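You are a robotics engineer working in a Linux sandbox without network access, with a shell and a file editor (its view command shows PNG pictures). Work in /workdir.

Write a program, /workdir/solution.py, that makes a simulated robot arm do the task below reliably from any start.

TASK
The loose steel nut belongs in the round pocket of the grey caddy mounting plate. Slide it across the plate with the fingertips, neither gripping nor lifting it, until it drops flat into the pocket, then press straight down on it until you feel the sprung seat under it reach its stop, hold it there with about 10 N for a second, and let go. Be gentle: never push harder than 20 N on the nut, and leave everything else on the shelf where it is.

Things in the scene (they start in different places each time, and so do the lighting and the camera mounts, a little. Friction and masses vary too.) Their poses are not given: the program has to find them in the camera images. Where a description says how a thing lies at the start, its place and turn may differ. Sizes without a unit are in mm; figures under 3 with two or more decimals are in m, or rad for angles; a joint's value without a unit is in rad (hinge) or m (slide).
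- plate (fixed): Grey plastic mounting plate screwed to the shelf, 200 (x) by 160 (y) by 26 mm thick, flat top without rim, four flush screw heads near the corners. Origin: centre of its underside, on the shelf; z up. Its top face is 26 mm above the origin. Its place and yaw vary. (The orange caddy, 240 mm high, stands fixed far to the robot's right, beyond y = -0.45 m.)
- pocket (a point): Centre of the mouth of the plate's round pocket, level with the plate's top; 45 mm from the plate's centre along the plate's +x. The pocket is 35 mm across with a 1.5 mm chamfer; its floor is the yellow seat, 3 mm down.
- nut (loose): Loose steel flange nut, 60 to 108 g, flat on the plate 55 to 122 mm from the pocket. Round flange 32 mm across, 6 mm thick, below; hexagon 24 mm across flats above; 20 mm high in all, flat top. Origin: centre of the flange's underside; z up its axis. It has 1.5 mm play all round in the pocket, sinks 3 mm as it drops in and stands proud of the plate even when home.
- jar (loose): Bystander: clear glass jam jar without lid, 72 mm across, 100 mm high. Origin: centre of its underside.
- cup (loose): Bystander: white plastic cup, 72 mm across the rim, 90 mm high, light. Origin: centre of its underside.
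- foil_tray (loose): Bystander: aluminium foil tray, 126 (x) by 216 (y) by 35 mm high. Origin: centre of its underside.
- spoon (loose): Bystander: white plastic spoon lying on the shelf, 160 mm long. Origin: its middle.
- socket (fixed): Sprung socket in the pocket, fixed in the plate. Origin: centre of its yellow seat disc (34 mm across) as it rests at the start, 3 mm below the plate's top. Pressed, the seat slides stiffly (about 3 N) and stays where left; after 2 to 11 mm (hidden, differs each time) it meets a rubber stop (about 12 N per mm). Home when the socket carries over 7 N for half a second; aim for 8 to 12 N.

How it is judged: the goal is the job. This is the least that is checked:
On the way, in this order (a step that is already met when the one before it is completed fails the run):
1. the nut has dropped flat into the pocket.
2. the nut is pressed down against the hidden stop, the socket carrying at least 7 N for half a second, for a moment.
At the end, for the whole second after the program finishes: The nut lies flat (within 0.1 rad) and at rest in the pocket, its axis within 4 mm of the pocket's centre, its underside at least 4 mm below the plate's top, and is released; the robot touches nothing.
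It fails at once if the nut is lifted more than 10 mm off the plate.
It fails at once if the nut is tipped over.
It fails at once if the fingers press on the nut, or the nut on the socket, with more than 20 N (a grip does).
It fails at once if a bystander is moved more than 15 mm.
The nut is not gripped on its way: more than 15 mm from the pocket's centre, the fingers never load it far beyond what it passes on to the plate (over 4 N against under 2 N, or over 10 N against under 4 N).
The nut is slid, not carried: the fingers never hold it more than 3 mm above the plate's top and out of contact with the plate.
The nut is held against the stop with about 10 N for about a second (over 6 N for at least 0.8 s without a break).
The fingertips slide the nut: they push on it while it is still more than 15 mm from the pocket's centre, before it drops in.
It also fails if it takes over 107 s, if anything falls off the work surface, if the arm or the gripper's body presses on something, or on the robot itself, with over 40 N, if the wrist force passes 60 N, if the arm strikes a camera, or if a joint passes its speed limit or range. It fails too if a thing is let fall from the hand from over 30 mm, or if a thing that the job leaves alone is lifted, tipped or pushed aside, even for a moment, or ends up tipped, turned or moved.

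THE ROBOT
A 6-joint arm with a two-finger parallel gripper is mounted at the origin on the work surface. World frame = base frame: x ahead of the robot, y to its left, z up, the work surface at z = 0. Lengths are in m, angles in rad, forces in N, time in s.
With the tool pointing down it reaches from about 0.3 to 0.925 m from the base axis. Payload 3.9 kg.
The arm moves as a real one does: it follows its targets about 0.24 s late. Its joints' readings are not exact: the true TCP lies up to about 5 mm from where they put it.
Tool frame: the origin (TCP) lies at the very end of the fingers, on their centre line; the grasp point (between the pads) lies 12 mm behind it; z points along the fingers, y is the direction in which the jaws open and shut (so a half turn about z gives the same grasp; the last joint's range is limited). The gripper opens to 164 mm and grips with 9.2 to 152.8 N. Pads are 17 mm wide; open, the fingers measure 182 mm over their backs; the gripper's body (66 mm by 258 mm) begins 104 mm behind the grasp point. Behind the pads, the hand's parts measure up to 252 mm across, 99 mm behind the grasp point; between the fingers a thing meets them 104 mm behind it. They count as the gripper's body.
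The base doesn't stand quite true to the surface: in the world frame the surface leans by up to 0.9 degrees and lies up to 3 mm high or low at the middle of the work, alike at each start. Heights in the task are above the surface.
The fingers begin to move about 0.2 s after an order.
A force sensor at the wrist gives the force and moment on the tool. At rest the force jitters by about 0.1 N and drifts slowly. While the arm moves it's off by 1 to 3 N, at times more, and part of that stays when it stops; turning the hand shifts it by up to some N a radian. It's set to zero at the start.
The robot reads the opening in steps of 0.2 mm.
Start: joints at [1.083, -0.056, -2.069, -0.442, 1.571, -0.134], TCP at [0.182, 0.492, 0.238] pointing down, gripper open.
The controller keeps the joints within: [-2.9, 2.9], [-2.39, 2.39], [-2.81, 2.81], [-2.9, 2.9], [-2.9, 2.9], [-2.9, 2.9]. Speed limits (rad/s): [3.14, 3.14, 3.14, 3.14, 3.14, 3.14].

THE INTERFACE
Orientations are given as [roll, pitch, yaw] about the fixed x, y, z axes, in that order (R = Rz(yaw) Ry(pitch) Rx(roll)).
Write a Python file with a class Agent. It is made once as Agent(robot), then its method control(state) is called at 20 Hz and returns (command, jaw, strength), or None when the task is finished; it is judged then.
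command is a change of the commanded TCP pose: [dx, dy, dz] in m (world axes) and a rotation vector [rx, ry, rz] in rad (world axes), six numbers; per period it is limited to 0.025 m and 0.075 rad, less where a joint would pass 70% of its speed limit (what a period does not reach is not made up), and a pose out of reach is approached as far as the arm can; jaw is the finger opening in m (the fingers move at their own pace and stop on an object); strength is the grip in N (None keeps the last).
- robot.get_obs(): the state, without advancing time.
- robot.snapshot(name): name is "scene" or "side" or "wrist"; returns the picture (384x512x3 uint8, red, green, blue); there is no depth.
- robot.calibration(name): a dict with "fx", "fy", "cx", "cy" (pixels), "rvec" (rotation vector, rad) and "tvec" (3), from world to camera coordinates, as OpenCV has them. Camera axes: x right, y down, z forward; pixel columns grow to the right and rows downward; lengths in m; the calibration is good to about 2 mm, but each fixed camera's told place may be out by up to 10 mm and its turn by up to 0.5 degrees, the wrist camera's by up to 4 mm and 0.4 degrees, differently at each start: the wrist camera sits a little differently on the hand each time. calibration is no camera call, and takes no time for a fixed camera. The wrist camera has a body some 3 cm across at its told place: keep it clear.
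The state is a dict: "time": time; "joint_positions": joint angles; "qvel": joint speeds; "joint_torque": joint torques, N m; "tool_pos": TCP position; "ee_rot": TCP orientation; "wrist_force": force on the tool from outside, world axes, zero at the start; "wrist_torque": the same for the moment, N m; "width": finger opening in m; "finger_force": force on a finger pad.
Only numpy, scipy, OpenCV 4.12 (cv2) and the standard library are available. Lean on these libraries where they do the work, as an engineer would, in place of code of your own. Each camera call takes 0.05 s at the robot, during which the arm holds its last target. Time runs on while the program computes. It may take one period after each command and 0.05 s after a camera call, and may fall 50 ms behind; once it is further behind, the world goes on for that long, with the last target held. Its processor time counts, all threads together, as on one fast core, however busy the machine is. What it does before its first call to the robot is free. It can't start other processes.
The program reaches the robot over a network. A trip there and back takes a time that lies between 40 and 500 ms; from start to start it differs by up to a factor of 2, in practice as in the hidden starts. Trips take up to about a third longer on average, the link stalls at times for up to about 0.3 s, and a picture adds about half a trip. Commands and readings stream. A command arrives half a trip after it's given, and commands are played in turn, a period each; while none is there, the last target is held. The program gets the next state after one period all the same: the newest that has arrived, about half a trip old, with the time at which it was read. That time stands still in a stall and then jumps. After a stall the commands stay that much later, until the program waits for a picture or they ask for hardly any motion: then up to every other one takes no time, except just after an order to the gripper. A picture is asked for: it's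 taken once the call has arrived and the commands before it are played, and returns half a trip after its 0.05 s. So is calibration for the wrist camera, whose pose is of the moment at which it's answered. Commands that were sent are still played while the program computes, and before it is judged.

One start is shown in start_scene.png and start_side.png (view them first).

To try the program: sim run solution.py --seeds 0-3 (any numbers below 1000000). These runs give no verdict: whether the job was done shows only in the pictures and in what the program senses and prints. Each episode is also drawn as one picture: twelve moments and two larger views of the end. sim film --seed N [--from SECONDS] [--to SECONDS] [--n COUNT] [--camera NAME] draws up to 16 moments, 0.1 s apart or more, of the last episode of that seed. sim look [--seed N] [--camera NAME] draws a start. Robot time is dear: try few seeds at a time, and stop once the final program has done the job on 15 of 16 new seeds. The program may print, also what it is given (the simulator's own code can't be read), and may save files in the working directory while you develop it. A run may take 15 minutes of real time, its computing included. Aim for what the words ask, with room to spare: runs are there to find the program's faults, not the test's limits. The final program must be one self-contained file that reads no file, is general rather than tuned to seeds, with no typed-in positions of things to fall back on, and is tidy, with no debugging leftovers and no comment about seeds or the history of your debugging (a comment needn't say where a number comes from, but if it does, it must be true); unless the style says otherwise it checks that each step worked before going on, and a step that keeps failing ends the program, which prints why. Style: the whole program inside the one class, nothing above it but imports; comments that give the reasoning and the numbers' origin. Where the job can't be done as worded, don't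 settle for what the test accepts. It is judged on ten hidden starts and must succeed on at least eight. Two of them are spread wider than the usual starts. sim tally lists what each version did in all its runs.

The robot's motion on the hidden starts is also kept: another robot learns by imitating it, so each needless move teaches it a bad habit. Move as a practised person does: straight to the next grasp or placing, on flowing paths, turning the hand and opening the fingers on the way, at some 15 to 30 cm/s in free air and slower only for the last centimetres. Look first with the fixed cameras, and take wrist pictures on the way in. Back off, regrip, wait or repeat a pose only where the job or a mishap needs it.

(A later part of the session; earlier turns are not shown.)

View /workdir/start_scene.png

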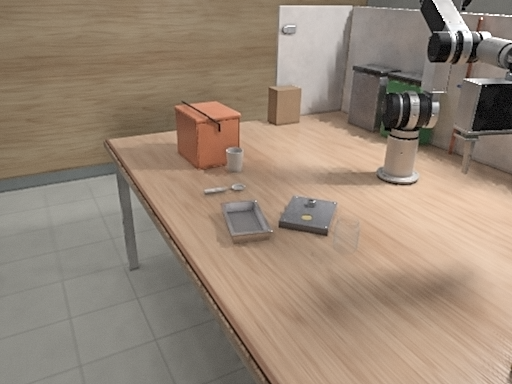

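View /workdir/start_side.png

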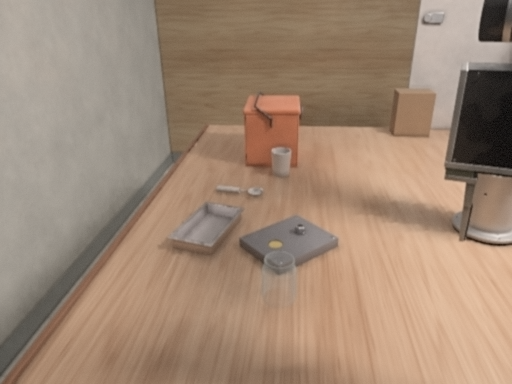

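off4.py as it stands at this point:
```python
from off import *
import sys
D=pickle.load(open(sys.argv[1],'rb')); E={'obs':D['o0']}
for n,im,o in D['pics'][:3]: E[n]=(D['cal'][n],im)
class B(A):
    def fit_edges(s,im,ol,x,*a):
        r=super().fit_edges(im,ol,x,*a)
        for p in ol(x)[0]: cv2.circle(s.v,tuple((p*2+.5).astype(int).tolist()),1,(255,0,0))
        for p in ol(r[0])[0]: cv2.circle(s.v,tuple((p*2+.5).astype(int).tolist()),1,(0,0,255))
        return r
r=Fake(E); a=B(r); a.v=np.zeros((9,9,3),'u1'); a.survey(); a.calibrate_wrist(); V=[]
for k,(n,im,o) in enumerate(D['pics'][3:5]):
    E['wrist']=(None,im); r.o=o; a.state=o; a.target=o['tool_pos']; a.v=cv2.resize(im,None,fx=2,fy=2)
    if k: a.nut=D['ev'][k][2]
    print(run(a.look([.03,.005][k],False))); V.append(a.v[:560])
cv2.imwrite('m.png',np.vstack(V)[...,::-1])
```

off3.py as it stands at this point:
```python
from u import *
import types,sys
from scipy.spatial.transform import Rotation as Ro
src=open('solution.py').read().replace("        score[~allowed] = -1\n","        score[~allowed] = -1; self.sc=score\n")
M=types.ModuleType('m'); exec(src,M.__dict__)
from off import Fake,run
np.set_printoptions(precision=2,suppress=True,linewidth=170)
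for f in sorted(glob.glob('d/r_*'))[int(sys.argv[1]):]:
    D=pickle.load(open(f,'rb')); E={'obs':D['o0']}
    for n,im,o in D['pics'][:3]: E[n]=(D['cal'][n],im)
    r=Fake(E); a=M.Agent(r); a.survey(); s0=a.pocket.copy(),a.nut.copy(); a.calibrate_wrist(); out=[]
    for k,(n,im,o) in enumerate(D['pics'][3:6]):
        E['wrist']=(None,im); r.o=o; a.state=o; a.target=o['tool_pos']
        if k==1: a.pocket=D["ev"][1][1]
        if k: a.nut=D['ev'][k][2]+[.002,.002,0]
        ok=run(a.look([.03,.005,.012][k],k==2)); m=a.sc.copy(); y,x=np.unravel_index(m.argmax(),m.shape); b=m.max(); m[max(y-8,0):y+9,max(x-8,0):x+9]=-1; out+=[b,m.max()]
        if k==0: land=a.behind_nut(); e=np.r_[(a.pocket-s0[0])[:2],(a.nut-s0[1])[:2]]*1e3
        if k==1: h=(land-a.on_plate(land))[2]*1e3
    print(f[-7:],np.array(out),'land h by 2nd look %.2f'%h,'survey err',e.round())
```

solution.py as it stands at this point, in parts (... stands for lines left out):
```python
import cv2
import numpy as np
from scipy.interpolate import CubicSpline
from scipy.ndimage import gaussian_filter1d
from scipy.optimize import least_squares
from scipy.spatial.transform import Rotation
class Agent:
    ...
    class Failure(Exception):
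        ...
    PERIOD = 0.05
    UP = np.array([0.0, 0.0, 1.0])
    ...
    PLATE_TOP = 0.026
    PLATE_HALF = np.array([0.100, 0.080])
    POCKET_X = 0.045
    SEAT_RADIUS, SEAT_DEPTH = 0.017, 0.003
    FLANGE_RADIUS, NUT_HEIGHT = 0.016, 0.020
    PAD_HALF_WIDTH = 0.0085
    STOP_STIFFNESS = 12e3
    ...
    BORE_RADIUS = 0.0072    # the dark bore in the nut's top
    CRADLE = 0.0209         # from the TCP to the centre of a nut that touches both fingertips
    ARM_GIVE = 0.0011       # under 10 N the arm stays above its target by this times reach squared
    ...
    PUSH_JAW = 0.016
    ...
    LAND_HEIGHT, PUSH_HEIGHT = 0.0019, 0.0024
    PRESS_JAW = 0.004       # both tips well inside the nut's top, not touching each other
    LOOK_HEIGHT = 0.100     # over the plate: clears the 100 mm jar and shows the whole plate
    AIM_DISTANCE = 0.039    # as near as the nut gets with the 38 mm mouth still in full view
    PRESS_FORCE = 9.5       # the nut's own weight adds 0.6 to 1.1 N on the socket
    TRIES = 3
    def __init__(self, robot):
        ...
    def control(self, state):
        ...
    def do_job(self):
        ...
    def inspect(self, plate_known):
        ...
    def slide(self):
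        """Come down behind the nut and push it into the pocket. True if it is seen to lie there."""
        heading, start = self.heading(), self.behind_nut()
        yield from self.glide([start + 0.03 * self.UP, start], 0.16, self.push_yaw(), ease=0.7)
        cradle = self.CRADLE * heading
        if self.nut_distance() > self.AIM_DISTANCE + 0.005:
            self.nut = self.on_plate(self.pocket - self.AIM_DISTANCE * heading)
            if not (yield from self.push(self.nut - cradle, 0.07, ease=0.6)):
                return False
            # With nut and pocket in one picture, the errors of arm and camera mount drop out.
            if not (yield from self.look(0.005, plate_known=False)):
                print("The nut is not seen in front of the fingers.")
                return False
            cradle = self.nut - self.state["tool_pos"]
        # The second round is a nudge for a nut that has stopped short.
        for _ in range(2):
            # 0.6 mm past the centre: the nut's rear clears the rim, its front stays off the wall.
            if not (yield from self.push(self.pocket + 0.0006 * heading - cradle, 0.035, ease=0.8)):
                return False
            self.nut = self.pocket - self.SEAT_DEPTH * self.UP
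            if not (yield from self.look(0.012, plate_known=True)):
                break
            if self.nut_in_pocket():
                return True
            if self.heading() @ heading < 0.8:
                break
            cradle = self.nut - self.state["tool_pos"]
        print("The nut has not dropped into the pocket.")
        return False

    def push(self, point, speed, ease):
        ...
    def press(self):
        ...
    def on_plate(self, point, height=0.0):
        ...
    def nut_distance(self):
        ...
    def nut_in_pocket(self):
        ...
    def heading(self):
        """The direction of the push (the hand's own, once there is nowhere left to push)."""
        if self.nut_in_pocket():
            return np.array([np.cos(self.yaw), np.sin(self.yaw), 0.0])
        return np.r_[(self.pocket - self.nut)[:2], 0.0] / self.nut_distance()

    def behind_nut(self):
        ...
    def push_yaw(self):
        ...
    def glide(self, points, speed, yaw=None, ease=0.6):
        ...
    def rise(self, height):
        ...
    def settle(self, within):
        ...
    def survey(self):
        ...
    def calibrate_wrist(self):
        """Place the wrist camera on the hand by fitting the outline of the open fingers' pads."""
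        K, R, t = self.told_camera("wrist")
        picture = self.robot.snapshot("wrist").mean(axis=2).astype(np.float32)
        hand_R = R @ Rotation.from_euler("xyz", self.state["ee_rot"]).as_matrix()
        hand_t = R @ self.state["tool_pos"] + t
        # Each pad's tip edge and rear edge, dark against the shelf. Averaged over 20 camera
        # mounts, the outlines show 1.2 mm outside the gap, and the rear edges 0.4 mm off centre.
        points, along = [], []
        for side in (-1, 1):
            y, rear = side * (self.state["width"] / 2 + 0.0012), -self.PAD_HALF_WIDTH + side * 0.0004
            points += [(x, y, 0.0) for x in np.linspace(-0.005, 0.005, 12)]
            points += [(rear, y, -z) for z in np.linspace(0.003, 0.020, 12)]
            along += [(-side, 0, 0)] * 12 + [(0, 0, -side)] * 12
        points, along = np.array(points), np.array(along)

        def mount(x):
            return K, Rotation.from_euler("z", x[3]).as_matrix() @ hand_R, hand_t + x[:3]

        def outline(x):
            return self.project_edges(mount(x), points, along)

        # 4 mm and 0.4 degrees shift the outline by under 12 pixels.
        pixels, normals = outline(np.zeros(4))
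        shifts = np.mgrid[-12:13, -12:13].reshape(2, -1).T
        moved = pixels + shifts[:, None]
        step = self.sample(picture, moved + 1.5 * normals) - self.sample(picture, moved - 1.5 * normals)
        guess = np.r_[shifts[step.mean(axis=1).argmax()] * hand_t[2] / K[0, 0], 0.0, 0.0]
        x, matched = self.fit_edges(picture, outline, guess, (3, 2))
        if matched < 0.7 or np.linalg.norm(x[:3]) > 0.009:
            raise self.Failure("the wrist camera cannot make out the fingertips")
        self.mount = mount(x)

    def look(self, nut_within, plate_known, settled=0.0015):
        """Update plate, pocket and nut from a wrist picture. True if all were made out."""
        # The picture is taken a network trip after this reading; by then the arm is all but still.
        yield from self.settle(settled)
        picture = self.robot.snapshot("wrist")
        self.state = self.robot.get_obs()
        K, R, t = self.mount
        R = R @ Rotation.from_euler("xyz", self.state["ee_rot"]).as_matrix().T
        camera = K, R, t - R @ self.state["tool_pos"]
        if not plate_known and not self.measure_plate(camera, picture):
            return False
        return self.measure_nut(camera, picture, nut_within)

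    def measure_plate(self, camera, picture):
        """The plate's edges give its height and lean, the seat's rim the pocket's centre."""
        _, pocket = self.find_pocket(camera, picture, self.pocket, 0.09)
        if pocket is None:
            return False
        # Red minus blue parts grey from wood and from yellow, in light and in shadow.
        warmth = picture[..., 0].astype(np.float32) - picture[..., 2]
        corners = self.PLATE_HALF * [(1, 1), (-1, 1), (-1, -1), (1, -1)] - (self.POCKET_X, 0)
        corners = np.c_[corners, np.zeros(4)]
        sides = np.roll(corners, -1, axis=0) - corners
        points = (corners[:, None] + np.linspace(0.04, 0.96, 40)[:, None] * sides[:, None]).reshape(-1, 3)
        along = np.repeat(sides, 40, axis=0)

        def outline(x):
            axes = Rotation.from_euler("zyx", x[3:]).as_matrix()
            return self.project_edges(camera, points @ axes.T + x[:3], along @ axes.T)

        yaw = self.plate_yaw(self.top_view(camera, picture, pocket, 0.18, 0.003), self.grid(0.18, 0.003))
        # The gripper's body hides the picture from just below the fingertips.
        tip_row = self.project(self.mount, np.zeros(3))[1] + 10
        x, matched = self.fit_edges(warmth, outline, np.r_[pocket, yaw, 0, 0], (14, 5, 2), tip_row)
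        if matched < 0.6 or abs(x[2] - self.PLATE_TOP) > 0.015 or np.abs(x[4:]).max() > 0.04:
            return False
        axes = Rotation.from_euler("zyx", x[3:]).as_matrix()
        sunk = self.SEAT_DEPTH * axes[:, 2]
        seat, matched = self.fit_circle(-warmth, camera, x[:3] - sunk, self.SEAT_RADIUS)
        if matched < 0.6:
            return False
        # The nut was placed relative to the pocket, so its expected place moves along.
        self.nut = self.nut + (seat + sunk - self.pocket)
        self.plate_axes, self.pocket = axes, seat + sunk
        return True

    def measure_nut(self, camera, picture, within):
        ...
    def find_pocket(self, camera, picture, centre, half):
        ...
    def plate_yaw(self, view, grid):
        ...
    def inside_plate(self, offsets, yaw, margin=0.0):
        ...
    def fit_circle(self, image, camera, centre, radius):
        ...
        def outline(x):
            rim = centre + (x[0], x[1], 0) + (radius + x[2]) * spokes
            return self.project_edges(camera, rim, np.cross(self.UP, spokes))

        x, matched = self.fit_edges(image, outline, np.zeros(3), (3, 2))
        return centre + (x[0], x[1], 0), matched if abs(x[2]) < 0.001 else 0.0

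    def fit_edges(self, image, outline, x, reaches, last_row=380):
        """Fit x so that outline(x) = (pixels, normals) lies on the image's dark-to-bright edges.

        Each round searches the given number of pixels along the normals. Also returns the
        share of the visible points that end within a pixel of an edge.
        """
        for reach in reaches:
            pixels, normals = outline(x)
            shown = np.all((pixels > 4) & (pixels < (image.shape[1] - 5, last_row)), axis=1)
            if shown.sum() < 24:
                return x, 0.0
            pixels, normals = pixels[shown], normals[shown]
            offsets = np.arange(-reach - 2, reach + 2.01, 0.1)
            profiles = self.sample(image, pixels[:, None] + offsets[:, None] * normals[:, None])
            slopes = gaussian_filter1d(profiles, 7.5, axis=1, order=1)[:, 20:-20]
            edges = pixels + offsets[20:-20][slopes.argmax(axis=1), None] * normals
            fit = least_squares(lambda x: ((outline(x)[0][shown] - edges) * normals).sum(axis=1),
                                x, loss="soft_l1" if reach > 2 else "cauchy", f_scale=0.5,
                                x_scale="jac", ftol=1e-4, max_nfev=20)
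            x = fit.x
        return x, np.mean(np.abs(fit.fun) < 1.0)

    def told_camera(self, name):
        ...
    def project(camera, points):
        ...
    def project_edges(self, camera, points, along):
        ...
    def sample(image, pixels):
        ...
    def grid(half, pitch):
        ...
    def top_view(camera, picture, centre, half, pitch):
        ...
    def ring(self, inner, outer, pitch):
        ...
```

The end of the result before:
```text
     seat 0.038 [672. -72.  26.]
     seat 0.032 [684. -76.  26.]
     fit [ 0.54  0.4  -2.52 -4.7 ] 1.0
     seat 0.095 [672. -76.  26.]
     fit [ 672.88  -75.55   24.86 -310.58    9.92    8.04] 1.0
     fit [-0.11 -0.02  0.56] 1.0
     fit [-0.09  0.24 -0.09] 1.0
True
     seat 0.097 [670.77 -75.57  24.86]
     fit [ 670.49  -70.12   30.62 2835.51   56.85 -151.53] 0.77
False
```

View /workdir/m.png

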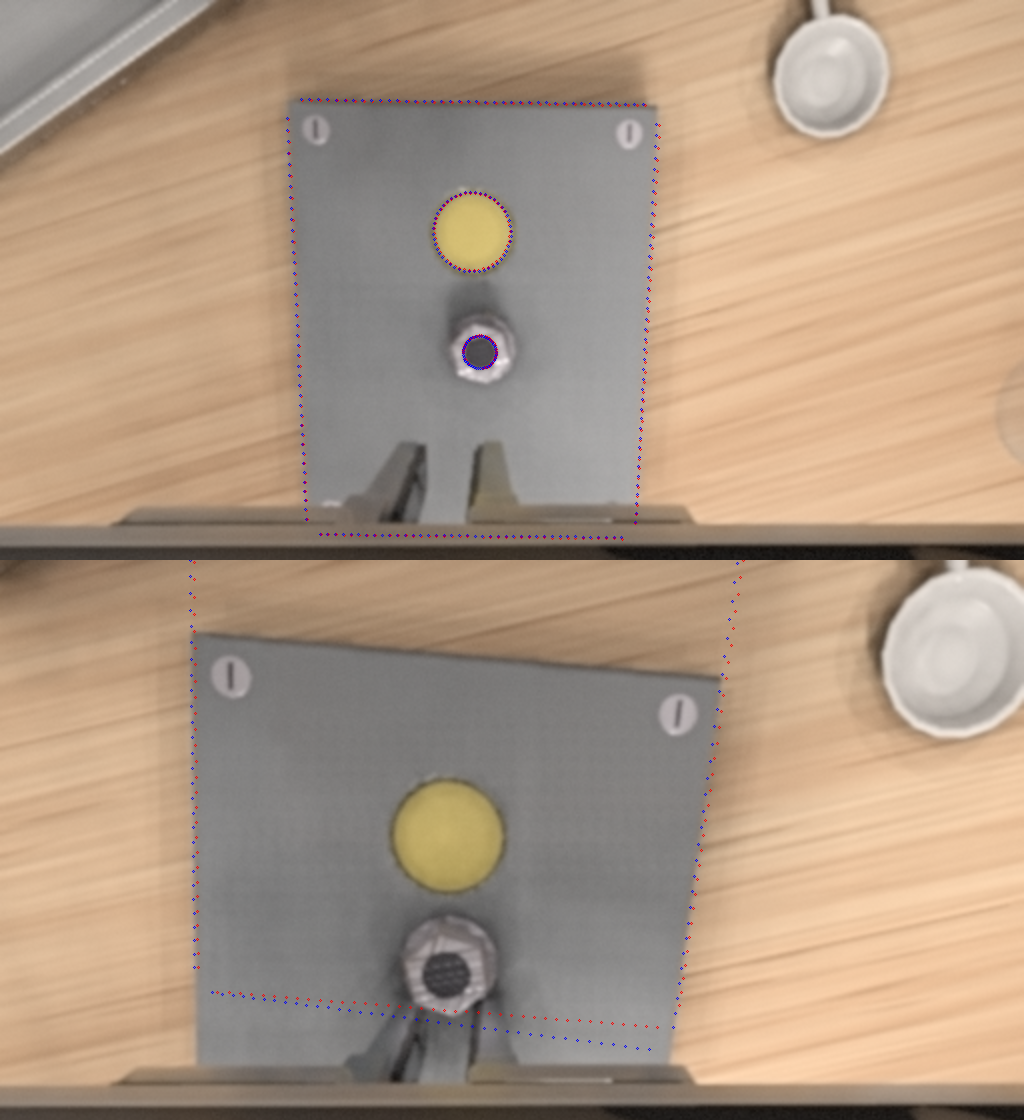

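```bash
cd /workdir; python3 - <<'E'
s=open('solution.py').read()
def rep(a,b):
    global s
    assert s.count(a)==1,a
    s=s.replace(a,b)
rep('''        yaw = self.plate_yaw(self.top_view(camera, picture, pocket, 0.18, 0.003), self.grid(0.18, 0.003))
        # The gripper's body hides the picture from just below the fingertips.
        tip_row = self.project(self.mount, np.zeros(3))[1] + 10
        x, matched = self.fit_edges(warmth, outline, np.r_[pocket, yaw, 0, 0], (14, 5, 2), tip_row)
''','''        yaw = self.plate_yaw(self.top_view(camera, picture, pocket, 0.18, 0.003), self.grid(0.18, 0.003))
        x, matched = self.fit_edges(warmth, outline, np.r_[pocket, yaw, 0, 0], (14, 5, 2))
''')
rep('''        picture = self.robot.snapshot("wrist")
        self.state''','''        # The gripper's body fills the picture from just below the fingertips: leave that out.
        last_row = int(self.project(self.mount, np.zeros(3))[1]) + 14
        picture = self.robot.snapshot("wrist")[:last_row]
        self.state''')
rep("reaches, last_row=380):","reaches):")
rep("(pixels < (image.shape[1] - 5, last_row))","(pixels < np.subtract(image.shape[::-1], 5))")
rep('''            if self.nut_in_pocket():
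                return True
            if self.heading() @ heading < 0.8:
                break
            cradle = self.nut - self.state["tool_pos"]
''','''            # With its rear still on the rim the nut leans forward, which puts its top some
            # 2 mm ahead of where the fingers have its flange.
            lean = (self.nut - self.state["tool_pos"] - cradle) @ heading
            if self.nut_in_pocket() and lean < 0.001:
                return True
            if abs(np.cross(self.nut - self.pocket, heading)[2]) > 0.0015:
                break    # off to one side: that needs a push from another direction
            cradle = cradle + min(lean, -0.001) * heading
''')
open('solution.py','w').write(s)
E
python3 off4.py d/r_1799213772_6727.pk | tail -5; python3 off3.py 3
cat solution.py wrap.txt > f_short.py; cat >> f_short.py <<'E'
    n=0
    def push(s,p,*a,**k):
        s.n+=1
        if s.n==2: p=p-0.004*s.heading()
        return (yield from super().push(p,*a,**k))
E
sim run f_short.py --seeds 6; cat solution.py
```

```text
     seat 0.097 [670.76 -75.58  24.86]
     fit [ 673.23  -75.12   24.96 -310.9     8.43    0.87] 1.0
     fit [-0.01 -0.14  0.6 ] 1.0
     fit [0.05 0.44 0.1 ] 1.0
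True
5440.pk [ 0.55  0.23  0.55 -0.18  0.51  0.07] land h by 2nd look 1.36 survey err [-1.  3. -0.  7.]
5698.pk [ 0.67  0.22  0.57 -0.13  0.6   0.  ] land h by 2nd look 2.26 survey err [ -5. -20.  -5. -18.]
5737.pk [ 0.4   0.17  0.52 -0.01  0.51  0.02] land h by 2nd look 1.00 survey err [-1. -1. -2.  1.]
6157.pk [ 0.51  0.21  0.41 -0.16  0.44 -0.05] land h by 2nd look 2.17 survey err [-6. -1. -3.  1.]
4997.pk [ 0.5   0.14  0.5  -0.16  0.51 -0.07] land h by 2nd look 2.69 survey err [ -6. -30.  -7. -30.]
6225.pk [ 0.47  0.16  0.21 -0.38  0.21  0.12] land h by 2nd look 1.71 survey err [ -2. -19.  -4. -17.]
4666.pk [ 0.65  0.23  0.63 -0.11  0.63  0.16] land h by 2nd look 1.84 survey err [-0.  4.  0. -5.]
4928.pk [ 0.52  0.21  0.41 -0.31  0.43 -0.02] land h by 2nd look 1.98 survey err [ -3. -17.   2. -22.]
6368.pk [ 0.4   0.15  0.32 -0.16  0.28  0.03] land h by 2nd look 1.88 survey err [ -5.  -9.  -3. -10.]
6768.pk [ 0.54  0.12  0.5  -0.2   0.51  0.04] land h by 2nd look 2.08 survey err [-12. -13. -12. -13.]
6727.pk [ 0.69  0.13  0.71 -0.02  0.73 -0.05] land h by 2nd look 1.94 survey err [-5. -2. -9. -4.]
4579.pk [ 0.56  0.23  0.43 -0.21  0.43 -0.1 ] land h by 2nd look 2.07 survey err [ 8. -4. 15. -4.]
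seed 6: ran (20.65 s, 0.11 s of it while the program computed)
  peaks (forces smoothed over 0.04 s; joint_speed as a share of its limit): {'wrist_N': 9.12, 'joint_speed': 0.2}
  printed:
    look t=4.7 True [1.0, 1.0, 1.0, 1.0] pocket [672.86 -75.8   24.55] n [  4.33 -22.17] nut/tool [ 22.27   8.24 103.74] nut-pocket [-50.86   3.35  -0.05] lag [-0.16  0.69  0.36]
    look t=7.3 True [1.0, 1.0, 1.0] pocket [673.27 -75.32  25.01] n [ 6.94 -2.03] nut/tool [20.93  0.11  2.29] nut-pocket [-39.42   0.53  -0.38] lag [-0.12  0.17  0.15]
    look t=9.4 True [1.0] pocket [673.27 -75.32  25.01] n [ 6.94 -2.03] nut/tool [22.7   0.02  5.72] nut-pocket [-1.84 -0.06  3.  ] lag [-0.2   0.07  0.13]
    look t=10.5 True [1.0] pocket [673.27 -75.32  25.01] n [ 6.94 -2.03] nut/tool [19.26  0.14  5.71] nut-pocket [-0.31 -0.    3.  ] lag [-0.23  0.09  0.16]
    The nut is home.
    touch -0.19 bottom -8.15  Fmax [-1.91 -0.4   9.06] >6N for 1.43
    d/r_1799213897_6732.pk
seed 6 drawn, picture: /workdir/pics/film_20_6.png
1 run
import cv2
import numpy as np
from scipy.interpolate import CubicSpline
from scipy.ndimage import gaussian_filter1d
from scipy.optimize import least_squares
from scipy.spatial.transform import Rotation


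class Agent:
    """Slides the nut into the pocket and presses it home.

    The hand points down with its jaws a little open, so that the front edges of the two
    fingertips form a cradle that centres the round flange without gripping it. The hand's
    +x side leads: the wrist camera sits there and sees fingers, nut and pocket at once.
    The arm is stiff and its readings come late, so the slide is steered by sight and only
    the press by force. The job is a generator that yields one pose per control period.
    Units are m, rad, N and s; a camera is a tuple (K, R, t), world to camera.
    """

    class Failure(Exception):
        """A step did not work and the job cannot go on."""

    PERIOD = 0.05
    UP = np.array([0.0, 0.0, 1.0])

    # Sizes from the task description.
    PLATE_TOP = 0.026
    PLATE_HALF = np.array([0.100, 0.080])
    POCKET_X = 0.045
    SEAT_RADIUS, SEAT_DEPTH = 0.017, 0.003
    FLANGE_RADIUS, NUT_HEIGHT = 0.016, 0.020
    PAD_HALF_WIDTH = 0.0085
    STOP_STIFFNESS = 12e3
    # Measured in trials.
    BORE_RADIUS = 0.0072    # the dark bore in the nut's top
    CRADLE = 0.0209         # from the TCP to the centre of a nut that touches both fingertips
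    ARM_GIVE = 0.0011       # under 10 N the arm stays above its target by this times reach squared

    # A 16 mm gap meets the flange 30 degrees to either side: enough to steer, too blunt to wedge.
    PUSH_JAW = 0.016
    # The tips stay below the 3 mm that the flange stands proud in the pocket. They climb a
    # little as they go, since sinking pads would drag the nut down onto the plate.
    LAND_HEIGHT, PUSH_HEIGHT = 0.0019, 0.0024
    PRESS_JAW = 0.004       # both tips well inside the nut's top, not touching each other
    LOOK_HEIGHT = 0.100     # over the plate: clears the 100 mm jar and shows the whole plate
    AIM_DISTANCE = 0.039    # as near as the nut gets with the 38 mm mouth still in full view
    PRESS_FORCE = 9.5       # the nut's own weight adds 0.6 to 1.1 N on the socket
    TRIES = 3

    def __init__(self, robot):
        self.robot = robot
        self.state = robot.get_obs()
        self.target = np.array(self.state["tool_pos"], float)
        self.attitude = Rotation.from_euler("xyz", self.state["ee_rot"])
        self.yaw = float(self.state["ee_rot"][2])
        self.jaw = float(self.state["width"])
        self.job = self.do_job()

    def control(self, state):
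        self.state = state
        try:
            target, self.yaw = next(self.job)
        except StopIteration:
            return None
        except self.Failure as why:
            print("Stopped:", why)
            return None
        attitude = Rotation.from_euler("xyz", [np.pi, 0.0, self.yaw])
        command = np.r_[target - self.target, (attitude * self.attitude.inv()).as_rotvec()]
        self.target, self.attitude = np.array(target), attitude
        return command, self.jaw, 10.0

    # ------------------------------------------------------------------ the job

    def do_job(self):
        self.survey()
        self.calibrate_wrist()
        self.jaw = self.PUSH_JAW
        for attempt in range(self.TRIES):
            yield from self.inspect(plate_known=attempt > 0)
            if (self.nut_in_pocket() or (yield from self.slide())) and (yield from self.press()):
                print("The nut is home.")
                return
            yield from self.rise(0.05)
            self.jaw = self.PUSH_JAW
        raise self.Failure(f"the nut did not go home in {self.TRIES} tries")

    def inspect(self, plate_known):
        """Go to above the start of the push and measure the nut (and plate) from there."""
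        for attempt in range(self.TRIES):
            # A long push is viewed from farther on and higher up, to keep the seat in the picture.
            # Should a picture be unreadable, another height changes glare and cover.
            extra = 0.6 * max(self.nut_distance() - 0.08, 0.0)
            above = (self.behind_nut() + extra * self.heading()
                     + (self.LOOK_HEIGHT + extra + 0.03 * attempt) * self.UP)
            yield from self.glide([above], 0.29, self.push_yaw(), ease=0.9)
            self.nut = self.on_plate(self.nut)
            # Search the whole plate once the nut's expected place is in doubt.
            within = 0.15 if attempt or plate_known else 0.03
            if (yield from self.look(within, plate_known, settled=0.004)):
                return
        raise self.Failure("the wrist camera cannot make out the plate and the nut")

    def slide(self):
        """Come down behind the nut and push it into the pocket. True if it is seen to lie there."""
        heading, start = self.heading(), self.behind_nut()
        yield from self.glide([start + 0.03 * self.UP, start], 0.16, self.push_yaw(), ease=0.7)
        cradle = self.CRADLE * heading
        if self.nut_distance() > self.AIM_DISTANCE + 0.005:
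            self.nut = self.on_plate(self.pocket - self.AIM_DISTANCE * heading)
            if not (yield from self.push(self.nut - cradle, 0.07, ease=0.6)):
                return False
            # With nut and pocket in one picture, the errors of arm and camera mount drop out.
            if not (yield from self.look(0.005, plate_known=False)):
                print("The nut is not seen in front of the fingers.")
                return False
            cradle = self.nut - self.state["tool_pos"]
        # The second round is a nudge for a nut that has stopped short.
        for _ in range(2):
            # 0.6 mm past the centre: the nut's rear clears the rim, its front stays off the wall.
            if not (yield from self.push(self.pocket + 0.0006 * heading - cradle, 0.035, ease=0.8)):
                return False
            self.nut = self.pocket - self.SEAT_DEPTH * self.UP
            if not (yield from self.look(0.012, plate_known=True)):
                break
            # With its rear still on the rim the nut leans forward, which puts its top some
            # 2 mm ahead of where the fingers have its flange.
            lean = (self.nut - self.state["tool_pos"] - cradle) @ heading
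            if self.nut_in_pocket() and lean < 0.001:
                return True
            if abs(np.cross(self.nut - self.pocket, heading)[2]) > 0.0015:
                break    # off to one side: that needs a push from another direction
            cradle = cradle + min(lean, -0.001) * heading
        print("The nut has not dropped into the pocket.")
        return False

    def push(self, point, speed, ease):
        """Move the fingertips along the plate. False if they meet more than a sliding nut."""
        rest = np.array(self.state["wrist_force"])
        for pose in self.glide([self.on_plate(point, self.PUSH_HEIGHT)], speed, ease=ease):
            # Sliding takes under 1 N and the moving sensor errs by up to 3 N.
            if np.linalg.norm(self.state["wrist_force"] - rest) > 6.0:
                print("The push is blocked.")
                return False
            yield pose
        return True

    def press(self):
        """Press the nut to the stop, hold it and let go. True if it went all the way."""
        top = self.on_plate(self.nut, self.NUT_HEIGHT - self.SEAT_DEPTH)
        back = -self.heading()
        # One arc up, over the hexagon and down to 2 mm above the top; the jaws close on its crest.
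        arc = [top + 0.025 * back + 0.002 * self.UP, top + 0.012 * back + 0.014 * self.UP,
               top + 0.001 * back + 0.009 * self.UP, top + 0.002 * self.UP]
        from_above = self.target[2] > top[2]
        for pose in self.glide(arc[2:] if from_above else arc, 0.15 if from_above else 0.08):
            if pose[0][2] > top[2]:
                self.jaw = self.PRESS_JAW
            yield pose

        give = self.ARM_GIVE * (top[:2] @ top[:2])
        zeros, held_since, now = [self.state["wrist_force"]], None, self.state["time"]
        deadline = now + 25.0
        while True:
            elapsed, now = self.state["time"] - now, self.state["time"]
            height = self.state["tool_pos"][2]
            # The sensor's zero shifts with every move, so it is taken just before contact.
            if height > top[2] + 0.001:
                zeros.append(self.state["wrist_force"])
            force = self.state["wrist_force"] - np.median(zeros[-12:], axis=0)
            shortfall = self.PRESS_FORCE - force[2]
            if not 8.2 < force[2] < 11.5:
                held_since = None
            elif held_since is None:
                held_since = now
            # The order to let go takes 0.3 s or more to act, which makes up the second.
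            held = held_since is not None and now - held_since >= 0.75
            if held or now > deadline or height < top[2] - 0.015 or np.linalg.norm(force) > 16.0:
                break
            # Aim at the depth that would give the wanted force if the stop began at the last
            # reading: however late the readings are, the force then cannot run away. On the
            # stop (well over the seat's 3 N) the arm's give is trimmed slowly.
            if force[2] > 5.0:
                give += 5e-5 * np.clip(shortfall, -2.0, 2.0) * min(elapsed, 0.1)
            aim = height - shortfall / self.STOP_STIFFNESS - give
            # Only downward while the force is in bounds, for the joints have slack on reversing.
            step = np.clip(aim - self.target[2], -0.005 * self.PERIOD, 0.0)
            if shortfall < -1.5:
                step = 0.0004 * self.PERIOD
            yield self.target + step * self.UP, self.yaw

        # The seat travels 2 mm at least; a nut caught on the rim would not have yielded.
        if not held or height > top[2] - 0.001:
            print("The press did not end on the seat's stop.")
            return False
        yield from self.rise(0.05)
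        yield from self.settle(0.02)
        return True

    # ------------------------------------------------------------------ geometry and motion

    def on_plate(self, point, height=0.0):
        """The point moved vertically to a height above the plate's (leaning) top."""
        normal = self.plate_axes[:, 2]
        return point + self.UP * ((self.pocket - point) @ normal / normal[2] + height)

    def nut_distance(self):
        return np.linalg.norm((self.pocket - self.nut)[:2])

    def nut_in_pocket(self):
        """The nut has 1.5 mm of play; the rest is allowance for the measurement."""
        return self.nut_distance() < 0.002

    def heading(self):
        """The direction of the push (the hand's own, once there is nowhere left to push)."""
        if self.nut_in_pocket():
            return np.array([np.cos(self.yaw), np.sin(self.yaw), 0.0])
        return np.r_[(self.pocket - self.nut)[:2], 0.0] / self.nut_distance()

    def behind_nut(self):
        """Where the fingertips come down: 8 mm short of the nut."""
        return self.on_plate(self.nut - (self.CRADLE + 0.008) * self.heading(), self.LAND_HEIGHT)

    def push_yaw(self):
        """The hand's yaw for the push. The last joint stands at bearing minus yaw and ends at
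        2.9 rad; the cradle still holds the nut with the 0.3 rad that this may leave over."""
        heading, start = self.heading(), self.behind_nut()
        bearing = np.arctan2(start[1], start[0])
        turn = np.angle(complex(*heading[:2]) * np.exp(-1j * bearing))
        return bearing + np.clip(turn, -2.83, 2.83)

    def glide(self, points, speed, yaw=None, ease=0.6):
        """Follow a smooth curve through the points, easing in and out, turning on the way."""
        knots = np.vstack([self.target, *points])
        along = np.r_[0.0, np.cumsum(np.linalg.norm(np.diff(knots, axis=0), axis=1) + 1e-9)]
        curve = CubicSpline(along / along[-1], knots, bc_type="natural")
        first_yaw, turn = self.yaw, 0.0 if yaw is None else yaw - self.yaw
        # 1.2 rad/s stays inside the controller's 0.075 rad per period.
        steps = int(max(along[-1] / speed, abs(turn) / 1.2) / self.PERIOD) + 1
        pace = np.convolve(np.ones(steps), np.hanning(round(ease / self.PERIOD)))
        for share in np.cumsum(pace[1:-1]) / pace.sum():
            yield curve(share), first_yaw + share * turn

    def rise(self, height):
        yield from self.glide([self.target + height * self.UP], 0.15)

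    def settle(self, within):
        """Hold the target until the arm, which follows late, is read to be that near to it."""
        deadline = self.state["time"] + 3.0
        while np.linalg.norm(self.state["tool_pos"] - self.target) > within:
            if self.state["time"] > deadline:
                raise self.Failure("the arm does not reach its target")
            yield self.target, self.yaw

    # ------------------------------------------------------------------ looking

    def survey(self):
        """Find pocket, plate and nut to within a few centimetres with the fixed cameras."""
        views = []
        for name in ("side", "scene"):
            camera, picture = self.told_camera(name), self.robot.snapshot(name)
            # The window covers the arm's reach ahead of its base.
            middle = np.array([0.6, 0.0, self.PLATE_TOP])
            score, pocket = self.find_pocket(camera, picture, middle, 0.45)
            if pocket is not None:
                views.append((score, pocket, camera, picture))
        if not views:
            raise self.Failure("neither fixed camera sees the yellow seat")
        # Errors of 10 mm and 0.5 degrees grow in these slanting views; beyond 80 mm, one is wrong.
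        best = max(views, key=lambda view: view[0])
        views = [view for view in views if np.linalg.norm(view[1] - best[1]) < 0.08]
        self.pocket = np.mean([view[1] for view in views], axis=0)
        # Centring each view on its own pocket takes out the cameras' disagreement.
        tops = [self.top_view(camera, picture, place, 0.18, 0.002) for _, place, camera, picture in views]
        grid = self.grid(0.18, 0.002)
        yaw = self.plate_yaw(np.mean(tops, axis=0), grid)
        self.plate_axes = Rotation.from_euler("z", yaw).as_matrix()
        # The nut is the patch of the plate that differs most from the plate's even grey.
        plate, odd = self.inside_plate(grid, yaw, 0.010), 0.0
        plate &= np.linalg.norm(grid, axis=2) > 0.028
        for top in tops:
            grey = top.mean(axis=2)
            odd = odd + np.minimum(np.abs(grey / np.median(grey[plate]) - 1), 0.5) * plate
        odd = cv2.filter2D(odd, -1, self.ring(0, self.FLANGE_RADIUS, 0.002))
        self.nut = self.pocket + np.r_[grid.reshape(-1, 2)[odd.argmax()], 0.0]

    def calibrate_wrist(self):
        """Place the wrist camera on the hand by fitting the outline of the open fingers' pads."""
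        K, R, t = self.told_camera("wrist")
        picture = self.robot.snapshot("wrist").mean(axis=2).astype(np.float32)
        hand_R = R @ Rotation.from_euler("xyz", self.state["ee_rot"]).as_matrix()
        hand_t = R @ self.state["tool_pos"] + t
        # Each pad's tip edge and rear edge, dark against the shelf. Averaged over 20 camera
        # mounts, the outlines show 1.2 mm outside the gap, and the rear edges 0.4 mm off centre.
        points, along = [], []
        for side in (-1, 1):
            y, rear = side * (self.state["width"] / 2 + 0.0012), -self.PAD_HALF_WIDTH + side * 0.0004
            points += [(x, y, 0.0) for x in np.linspace(-0.005, 0.005, 12)]
            points += [(rear, y, -z) for z in np.linspace(0.003, 0.020, 12)]
            along += [(-side, 0, 0)] * 12 + [(0, 0, -side)] * 12
        points, along = np.array(points), np.array(along)

        def mount(x):
            return K, Rotation.from_euler("z", x[3]).as_matrix() @ hand_R, hand_t + x[:3]

        def outline(x):
            return self.project_edges(mount(x), points, along)

        # 4 mm and 0.4 degrees shift the outline by under 12 pixels.
        pixels, normals = outline(np.zeros(4))
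        shifts = np.mgrid[-12:13, -12:13].reshape(2, -1).T
        moved = pixels + shifts[:, None]
        step = self.sample(picture, moved + 1.5 * normals) - self.sample(picture, moved - 1.5 * normals)
        guess = np.r_[shifts[step.mean(axis=1).argmax()] * hand_t[2] / K[0, 0], 0.0, 0.0]
        x, matched = self.fit_edges(picture, outline, guess, (3, 2))
        if matched < 0.7 or np.linalg.norm(x[:3]) > 0.009:
            raise self.Failure("the wrist camera cannot make out the fingertips")
        self.mount = mount(x)

    def look(self, nut_within, plate_known, settled=0.0015):
        """Update plate, pocket and nut from a wrist picture. True if all were made out."""
        # The picture is taken a network trip after this reading; by then the arm is all but still.
        yield from self.settle(settled)
        # The gripper's body fills the picture from just below the fingertips: leave that out.
        last_row = int(self.project(self.mount, np.zeros(3))[1]) + 14
        picture = self.robot.snapshot("wrist")[:last_row]
        self.state = self.robot.get_obs()
        K, R, t = self.mount
        R = R @ Rotation.from_euler("xyz", self.state["ee_rot"]).as_matrix().T
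        camera = K, R, t - R @ self.state["tool_pos"]
        if not plate_known and not self.measure_plate(camera, picture):
            return False
        return self.measure_nut(camera, picture, nut_within)

    def measure_plate(self, camera, picture):
        """The plate's edges give its height and lean, the seat's rim the pocket's centre."""
        _, pocket = self.find_pocket(camera, picture, self.pocket, 0.09)
        if pocket is None:
            return False
        # Red minus blue parts grey from wood and from yellow, in light and in shadow.
        warmth = picture[..., 0].astype(np.float32) - picture[..., 2]
        corners = self.PLATE_HALF * [(1, 1), (-1, 1), (-1, -1), (1, -1)] - (self.POCKET_X, 0)
        corners = np.c_[corners, np.zeros(4)]
        sides = np.roll(corners, -1, axis=0) - corners
        points = (corners[:, None] + np.linspace(0.04, 0.96, 40)[:, None] * sides[:, None]).reshape(-1, 3)
        along = np.repeat(sides, 40, axis=0)

        def outline(x):
            axes = Rotation.from_euler("zyx", x[3:]).as_matrix()
            return self.project_edges(camera, points @ axes.T + x[:3], along @ axes.T)

        yaw = self.plate_yaw(self.top_view(camera, picture, pocket, 0.18, 0.003), self.grid(0.18, 0.003))
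        x, matched = self.fit_edges(warmth, outline, np.r_[pocket, yaw, 0, 0], (14, 5, 2))
        if matched < 0.6 or abs(x[2] - self.PLATE_TOP) > 0.015 or np.abs(x[4:]).max() > 0.04:
            return False
        axes = Rotation.from_euler("zyx", x[3:]).as_matrix()
        sunk = self.SEAT_DEPTH * axes[:, 2]
        seat, matched = self.fit_circle(-warmth, camera, x[:3] - sunk, self.SEAT_RADIUS)
        if matched < 0.6:
            return False
        # The nut was placed relative to the pocket, so its expected place moves along.
        self.nut = self.nut + (seat + sunk - self.pocket)
        self.plate_axes, self.pocket = axes, seat + sunk
        return True

    def measure_nut(self, camera, picture, within):
        """Find the nut near its expected place by the dark bore in its brighter top."""
        top, pitch = self.nut + self.NUT_HEIGHT * self.UP, 0.0007
        grid = self.grid(within + 0.015, pitch)
        view = np.log(self.top_view(camera, picture, top, within + 0.015, pitch).mean(axis=2) + 10)
        # The least contrast of four quarters counts, so that a shadow's edge does not.
        bore = cv2.filter2D(view, -1, self.ring(0, self.BORE_RADIUS - 0.001, pitch))
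        face = self.ring(self.BORE_RADIUS + 0.001, 0.011, pitch)
        face[:len(face) // 2], face[:, :len(face) // 2] = 0, 0
        face /= face.sum()
        score = np.min([cv2.filter2D(view, -1, np.rot90(face, k).copy()) for k in range(4)], axis=0) - bore
        yaw = np.arctan2(self.plate_axes[1, 0], self.plate_axes[0, 0])
        allowed = self.inside_plate(grid + (top - self.pocket)[:2], yaw, 0.005)
        allowed &= np.linalg.norm(grid, axis=2) < within
        score[~allowed] = -1
        guess = top + np.r_[grid.reshape(-1, 2)[score.argmax()], 0.0]
        grey = picture.mean(axis=2).astype(np.float32)
        centre, matched = self.fit_circle(grey, camera, guess, self.BORE_RADIUS)
        if score.max() < 0.05 or matched < 0.6:
            return False
        self.nut = centre - self.NUT_HEIGHT * self.UP
        return True

    def find_pocket(self, camera, picture, centre, half):
        """Score and place (or None) of the pocket, a yellow disc on grey, in a square window."""
        pitch = 0.002
        view = self.top_view(camera, picture, centre - self.SEAT_DEPTH * self.UP, half, pitch)
        red, green, blue = np.moveaxis(view / (view.sum(axis=2, keepdims=True) + 30), 2, 0)
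        around = self.ring(0.022, 0.034, pitch)
        contrast = np.pad(self.ring(0, 0.014, pitch), 10) - around
        # Wood is warm too, but only the seat has its green nearer to its red than to its blue.
        # Taken against the surround, this hardly depends on the light's tint.
        score = np.minimum(cv2.filter2D(2 * green - red - blue, -1, contrast),
                           cv2.filter2D(green - blue, -1, contrast))
        score[cv2.filter2D(np.abs(red - blue), -1, around) > 0.11] = 0    # not on grey
        pocket = centre + np.r_[self.grid(half, pitch).reshape(-1, 2)[score.argmax()], 0.0]
        return score.max(), pocket if score.max() > 0.012 else None

    def plate_yaw(self, view, grid):
        """The turn about the pocket at which the plate's outline covers the most grey."""
        warmth = (view[..., 0] - view[..., 2]) / (view.sum(axis=2) + 30)
        warmth -= np.median(warmth[np.abs(np.linalg.norm(grid, axis=2) - 0.035) < 0.010])
        # The grey round the pocket scores +1 and wood -1; outside the picture counts for nothing.
        grey = np.clip(1 - warmth / 0.04, -1, 1) * (view.sum(axis=2) > 0)
        grey, grid = grey[::2, ::2], grid[::2, ::2]
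        return max(np.radians(np.arange(-180, 180, 2)),
                   key=lambda yaw: grey[self.inside_plate(grid, yaw)].sum())

    def inside_plate(self, offsets, yaw, margin=0.0):
        """Which of the offsets from the pocket lie on a plate of that yaw."""
        x, y, c, s = offsets[..., 0], offsets[..., 1], np.cos(yaw), np.sin(yaw)
        return ((np.abs(c * x + s * y + self.POCKET_X) < self.PLATE_HALF[0] - margin)
                & (np.abs(c * y - s * x) < self.PLATE_HALF[1] - margin))

    # ------------------------------------------------------------------ image tools

    def fit_circle(self, image, camera, centre, radius):
        """Centre of a level disc that is darker than its surround, and the share of rim found."""
        angle = np.linspace(0, 2 * np.pi, 48, endpoint=False)
        spokes = np.c_[np.cos(angle), np.sin(angle), 0 * angle]

        def outline(x):
            rim = centre + (x[0], x[1], 0) + (radius + x[2]) * spokes
            return self.project_edges(camera, rim, np.cross(self.UP, spokes))

        x, matched = self.fit_edges(image, outline, np.zeros(3), (3, 2))
        return centre + (x[0], x[1], 0), matched if abs(x[2]) < 0.001 else 0.0

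    def fit_edges(self, image, outline, x, reaches):
        """Fit x so that outline(x) = (pixels, normals) lies on the image's dark-to-bright edges.

        Each round searches the given number of pixels along the normals. Also returns the
        share of the visible points that end within a pixel of an edge.
        """
        for reach in reaches:
            pixels, normals = outline(x)
            shown = np.all((pixels > 4) & (pixels < np.subtract(image.shape[::-1], 5)), axis=1)
            if shown.sum() < 24:
                return x, 0.0
            pixels, normals = pixels[shown], normals[shown]
            offsets = np.arange(-reach - 2, reach + 2.01, 0.1)
            profiles = self.sample(image, pixels[:, None] + offsets[:, None] * normals[:, None])
            slopes = gaussian_filter1d(profiles, 7.5, axis=1, order=1)[:, 20:-20]
            edges = pixels + offsets[20:-20][slopes.argmax(axis=1), None] * normals
            fit = least_squares(lambda x: ((outline(x)[0][shown] - edges) * normals).sum(axis=1),
                                x, loss="soft_l1" if reach > 2 else "cauchy", f_scale=0.5,
                                x_scale="jac", ftol=1e-4, max_nfev=20)
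            x = fit.x
        return x, np.mean(np.abs(fit.fun) < 1.0)

    def told_camera(self, name):
        told = self.robot.calibration(name)
        K = np.array([[told["fx"], 0, told["cx"]], [0, told["fy"], told["cy"]], [0, 0, 1]])
        return K, Rotation.from_rotvec(np.ravel(told["rvec"])).as_matrix(), np.ravel(told["tvec"])

    @staticmethod
    def project(camera, points):
        K, R, t = camera
        rays = (points @ R.T + t) @ K.T
        return rays[..., :2] / rays[..., 2:]

    def project_edges(self, camera, points, along):
        """Pixels of edge points and unit normals, to the right of the edge's direction."""
        pixels = self.project(camera, points)
        normals = (self.project(camera, points + 1e-4 * along) - pixels)[:, ::-1] * (-1, 1)
        return pixels, normals / np.linalg.norm(normals, axis=1, keepdims=True)

    @staticmethod
    def sample(image, pixels):
        return cv2.remap(image, pixels.astype(np.float32), None, cv2.INTER_LINEAR,
                         borderMode=cv2.BORDER_REPLICATE)

    @staticmethod
    def grid(half, pitch):
        """The (x, y) offset of each pixel of a top view from its centre."""
        ticks = pitch * np.arange(-round(half / pitch), round(half / pitch) + 1)
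        return np.dstack(np.meshgrid(ticks, ticks))

    @staticmethod
    def top_view(camera, picture, centre, half, pitch):
        """The picture laid onto the level plane through the centre."""
        (K, R, t), n = camera, round(half / pitch)
        corner = centre - (n * pitch, n * pitch, 0)
        homography = K @ np.c_[pitch * R[:, :2], R @ corner + t]
        return cv2.warpPerspective(picture, homography, (2 * n + 1, 2 * n + 1),
                                   flags=cv2.INTER_LINEAR | cv2.WARP_INVERSE_MAP).astype(np.float32)

    def ring(self, inner, outer, pitch):
        """A kernel that averages over a ring."""
        radius = np.linalg.norm(self.grid(outer, pitch), axis=2)
        kernel = ((radius >= inner) & (radius <= outer)).astype(np.float32)
        return kernel / kernel.sum()
```

```bash
cd /workdir; python3 - <<'E'
s=open('solution.py').read()
def rep(a,b):
    global s
    assert s.count(a)==1,a
    s=s.replace(a,b)
rep("shows the whole plate","shows most of the plate")
rep("the jaws close on its crest.","the jaws close on the way.")
rep('''                print("The nut is home.")
''','')
rep('''        yield from self.settle(0.02)
''','''        yield from self.settle(0.02)
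        print(f"The nut is home: {1e3 * self.nut_distance():.1f} mm off centre, pressed down "
              f"{1e3 * (top[2] - height):.1f} mm, held with {force[2]:.1f} N and released.")
''')
rep('''        contrast = np.pad(self.ring(0, 0.014, pitch), 10) - around
''','''        disc = self.ring(0, 0.014, pitch)
        contrast = np.pad(disc, (len(around) - len(disc)) // 2) - around
''')
rep('''            if force[2] > 5.0:''','''            if force[2] > 5.0:''')
rep('''            if held or now > deadline''','''            # Otherwise give up well past the seat's 11 mm of travel, or short of the 20 N allowed.
            if held or now > deadline''')
open('solution.py','w').write(s)
E
sim run solution.py --seeds 100-107 | tee r1.txt
```

```text
seed 100: ran (18.03 s)
  peaks (forces smoothed over 0.04 s; joint_speed as a share of its limit): {'wrist_N': 9.11, 'joint_speed': 0.2}
  printed:
    The nut is home: 0.4 mm off centre, pressed down 3.2 mm, held with 8.9 N and released.
seed 101: ran (19.63 s)
  peaks (forces smoothed over 0.04 s; joint_speed as a share of its limit): {'wrist_N': 8.96, 'joint_speed': 0.19}
  printed:
    The nut is home: 0.3 mm off centre, pressed down 8.3 mm, held with 8.8 N and released.
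seed 102: ran (19.38 s)
  peaks (forces smoothed over 0.04 s; joint_speed as a share of its limit): {'wrist_N': 9.27, 'joint_speed': 0.28}
  printed:
    The nut is home: 0.4 mm off centre, pressed down 6.5 mm, held with 8.8 N and released.
seed 103: ran (19.97 s)
  peaks (forces smoothed over 0.04 s; joint_speed as a share of its limit): {'wrist_N': 9.76, 'joint_speed': 0.23}
  printed:
    The nut is home: 0.4 mm off centre, pressed down 5.2 mm, held with 9.4 N and released.
seed 104: ran (20.9 s)
  peaks (forces smoothed over 0.04 s; joint_speed as a share of its limit): {'wrist_N': 9.93, 'joint_speed': 0.23}
  printed:
    The nut is home: 0.9 mm off centre, pressed down 8.9 mm, held with 9.7 N and released.
seed 105: ran (21.99 s)
  peaks (forces smoothed over 0.04 s; joint_speed as a share of its limit): {'wrist_N': 9.17, 'joint_speed': 0.21}
  printed:
    The nut is home: 0.8 mm off centre, pressed down 7.0 mm, held with 9.1 N and released.
seed 106: ran (21.0 s)
  peaks (forces smoothed over 0.04 s; joint_speed as a share of its limit): {'wrist_N': 9.97, 'joint_speed': 0.29}
  printed:
    The nut is home: 0.5 mm off centre, pressed down 10.3 mm, held with 9.4 N and released.
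seed 107: ran (17.9 s)
  peaks (forces smoothed over 0.04 s; joint_speed as a share of its limit): {'wrist_N': 9.62, 'joint_speed': 0.24}
  printed:
    The nut is home: 0.3 mm off centre, pressed down 2.2 mm, held with 9.5 N and released.
seed 100 drawn, picture: /workdir/pics/film_28_100.png
seed 101 drawn, picture: /workdir/pics/film_28_101.png
seed 102 drawn, picture: /workdir/pics/film_28_102.png
seed 103 drawn, picture: /workdir/pics/film_28_103.png
seed 104 drawn, picture: /workdir/pics/film_28_104.png
seed 105 drawn, picture: /workdir/pics/film_28_105.png
seed 106 drawn, picture: /workdir/pics/film_28_106.png
seed 107 drawn, picture: /workdir/pics/film_28_107.png
8 run
```

```bash
cd /workdir; sim run solution.py --seeds 108-115 | tee r2.txt; python3 -c "
import cv2,numpy as np,re
F=re.findall(r'/workdir/pics/\S+png',open('r1.txt').read()+open('r2.txt').read()); T=[];B=[]
for f in F:
    im=cv2.imread(f); T.append(np.hstack([im[840:970,210:340].repeat(2,0).repeat(2,1)[:225,:180+20],im[:225,:300][60:210,50:250].repeat(1,0)[:, :][np.linspace(0,149,225).astype(int)][:,np.linspace(0,199,300).astype(int)]]))
    B.append(np.hstack([cv2.resize(im[80:180,70:250],(252,140)),cv2.resize(im[530:630,970:1150],(252,140)),im[830:970,205:345]]))
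B+=[B[0]*0]*2
cv2.imwrite('m.png',np.vstack([np.hstack(B[i:i+3]) for i in range(0,18,3)]))"; sim tally
```

View /workdir/m.png

```text
seed 108: ran (19.22 s)
  peaks (forces smoothed over 0.04 s; joint_speed as a share of its limit): {'wrist_N': 8.69, 'joint_speed': 0.2}
  printed:
    The nut is home: 0.4 mm off centre, pressed down 4.0 mm, held with 8.5 N and released.
seed 109: ran (21.04 s)
  peaks (forces smoothed over 0.04 s; joint_speed as a share of its limit): {'wrist_N': 8.87, 'joint_speed': 0.19}
  printed:
    The nut is home: 0.3 mm off centre, pressed down 7.2 mm, held with 8.4 N and released.
seed 110: ran (20.36 s)
  peaks (forces smoothed over 0.04 s; joint_speed as a share of its limit): {'wrist_N': 9.2, 'joint_speed': 0.2}
  printed:
    The nut is home: 0.5 mm off centre, pressed down 5.9 mm, held with 9.0 N and released.
seed 111: ran (17.62 s)
  peaks (forces smoothed over 0.04 s; joint_speed as a share of its limit): {'wrist_N': 9.31, 'joint_speed': 0.25}
  printed:
    The nut is home: 0.3 mm off centre, pressed down 3.8 mm, held with 9.2 N and released.
seed 112: ran (19.91 s)
  peaks (forces smoothed over 0.04 s; joint_speed as a share of its limit): {'wrist_N': 9.9, 'joint_speed': 0.26}
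  printed:
    The nut is home: 0.3 mm off centre, pressed down 9.4 mm, held with 9.9 N and released.
seed 113: ran (23.27 s)
  peaks (forces smoothed over 0.04 s; joint_speed as a share of its limit): {'wrist_N': 8.64, 'joint_speed': 0.19}
  printed:
    The nut is home: 0.0 mm off centre, pressed down 9.9 mm, held with 8.6 N and released.
seed 114: ran (20.37 s)
  peaks (forces smoothed over 0.04 s; joint_speed as a share of its limit): {'wrist_N': 9.13, 'joint_speed': 0.19}
  printed:
    The nut is home: 0.4 mm off centre, pressed down 7.5 mm, held with 8.9 N and released.
seed 115: ran (21.2 s)
  peaks (forces smoothed over 0.04 s; joint_speed as a share of its limit): {'wrist_N': 9.4, 'joint_speed': 0.26}
  printed:
    The nut is home: 0.7 mm off centre, pressed down 8.7 mm, held with 8.6 N and released.
seed 108 drawn, picture: /workdir/pics/film_36_108.png
seed 109 drawn, picture: /workdir/pics/film_36_109.png
seed 110 drawn, picture: /workdir/pics/film_36_110.png
seed 111 drawn, picture: /workdir/pics/film_36_111.png
seed 112 drawn, picture: /workdir/pics/film_36_112.png
seed 113 drawn, picture: /workdir/pics/film_36_113.png
seed 114 drawn, picture: /workdir/pics/film_36_114.png
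seed 115 drawn, picture: /workdir/pics/film_36_115.png
8 run
version 1, p0.py: 3 runs, on seeds 1-3; peak wrist force 0 N, highest fall 0 mm, largest shift of a thing to be left alone 0 mm
version 2, p1.py: 1 runs, on seeds 3; peak wrist force 18 N, highest fall 0 mm, largest shift of a thing to be left alone 0 mm
version 3, dev.py: 3 runs, on seeds 1-3; peak wrist force 9 N, highest fall 0 mm, largest shift of a thing to be left alone 0 mm
version 4, dev.py: 4 runs, on seeds 2-5; peak wrist force 11 N, highest fall 0 mm, largest shift of a thing to be left alone 0 mm
version 5, dev.py: 6 runs, on seeds 9-10,12,15-16,19; peak wrist force 12 N, highest fall 0 mm, largest shift of a thing to be left alone 0 mm
version 6, f_short.py: 1 runs, on seeds 6; peak wrist force 9 N, highest fall 0 mm, largest shift of a thing to be left alone 0 mm
version 7, f_side.py: 1 runs, on seeds 7; peak wrist force 11 N, highest fall 0 mm, largest shift of a thing to be left alone 0 mm
version 8, f_short.py: 1 runs, on seeds 6; peak wrist force 9 N, highest fall 0 mm, largest shift of a thing to be left alone 0 mm
version 9, solution.py as it stands: 16 runs, on seeds 100-115; peak wrist force 10 N, highest fall 0 mm, largest shift of a thing to be left alone 0 mm
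```

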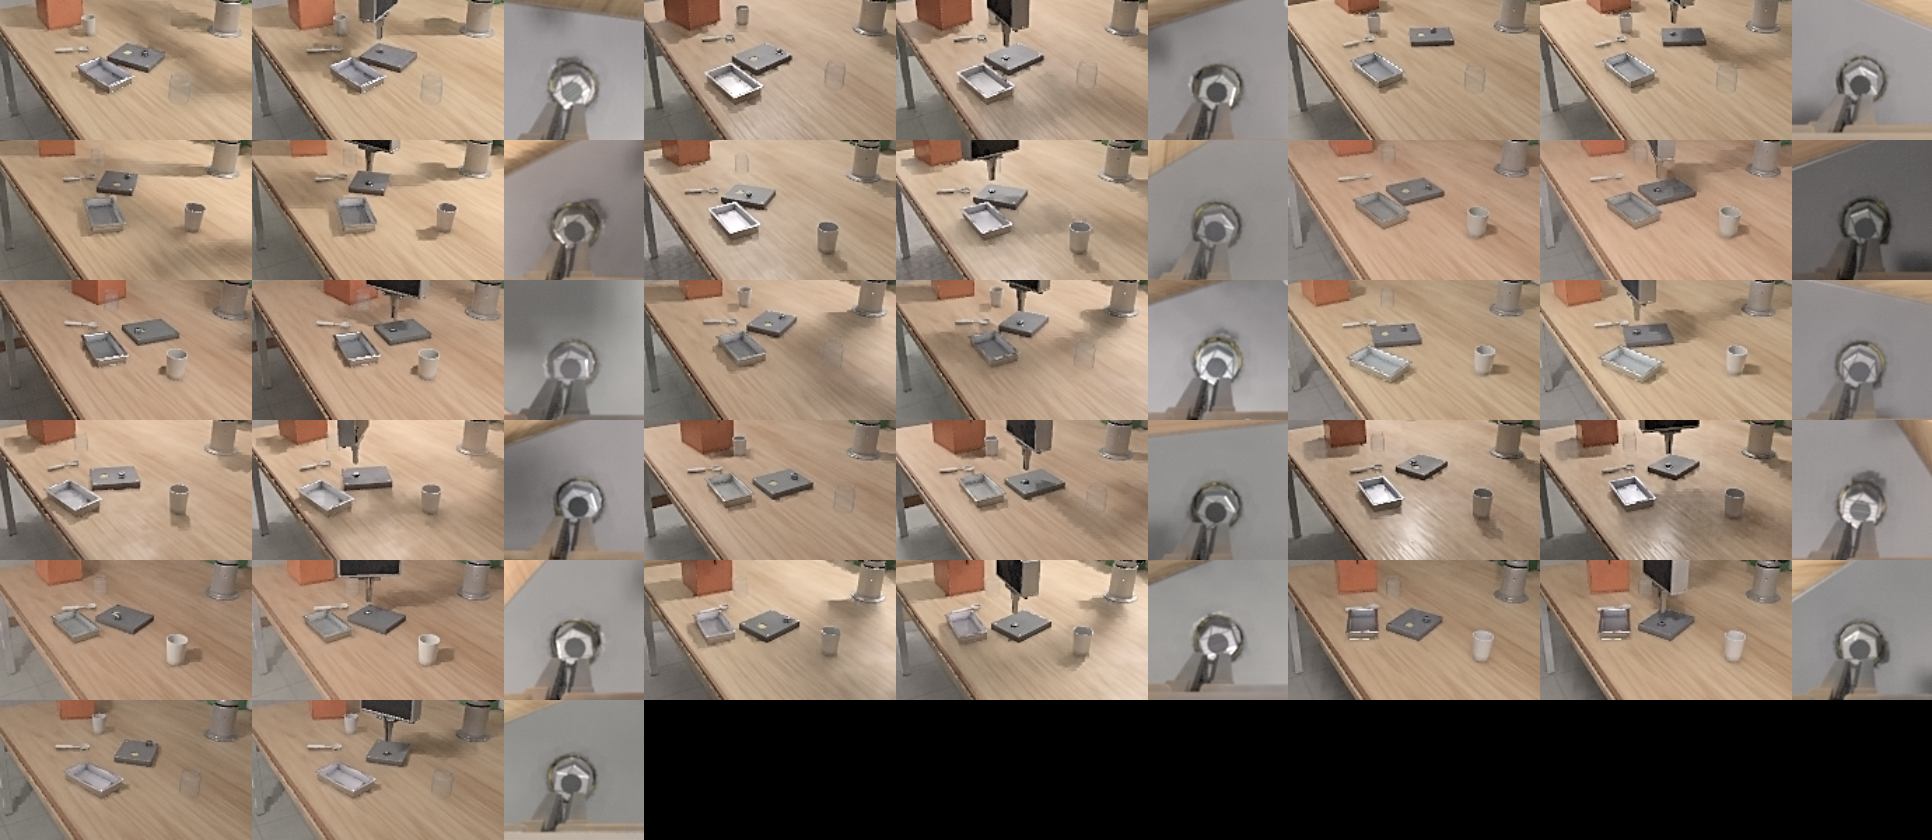

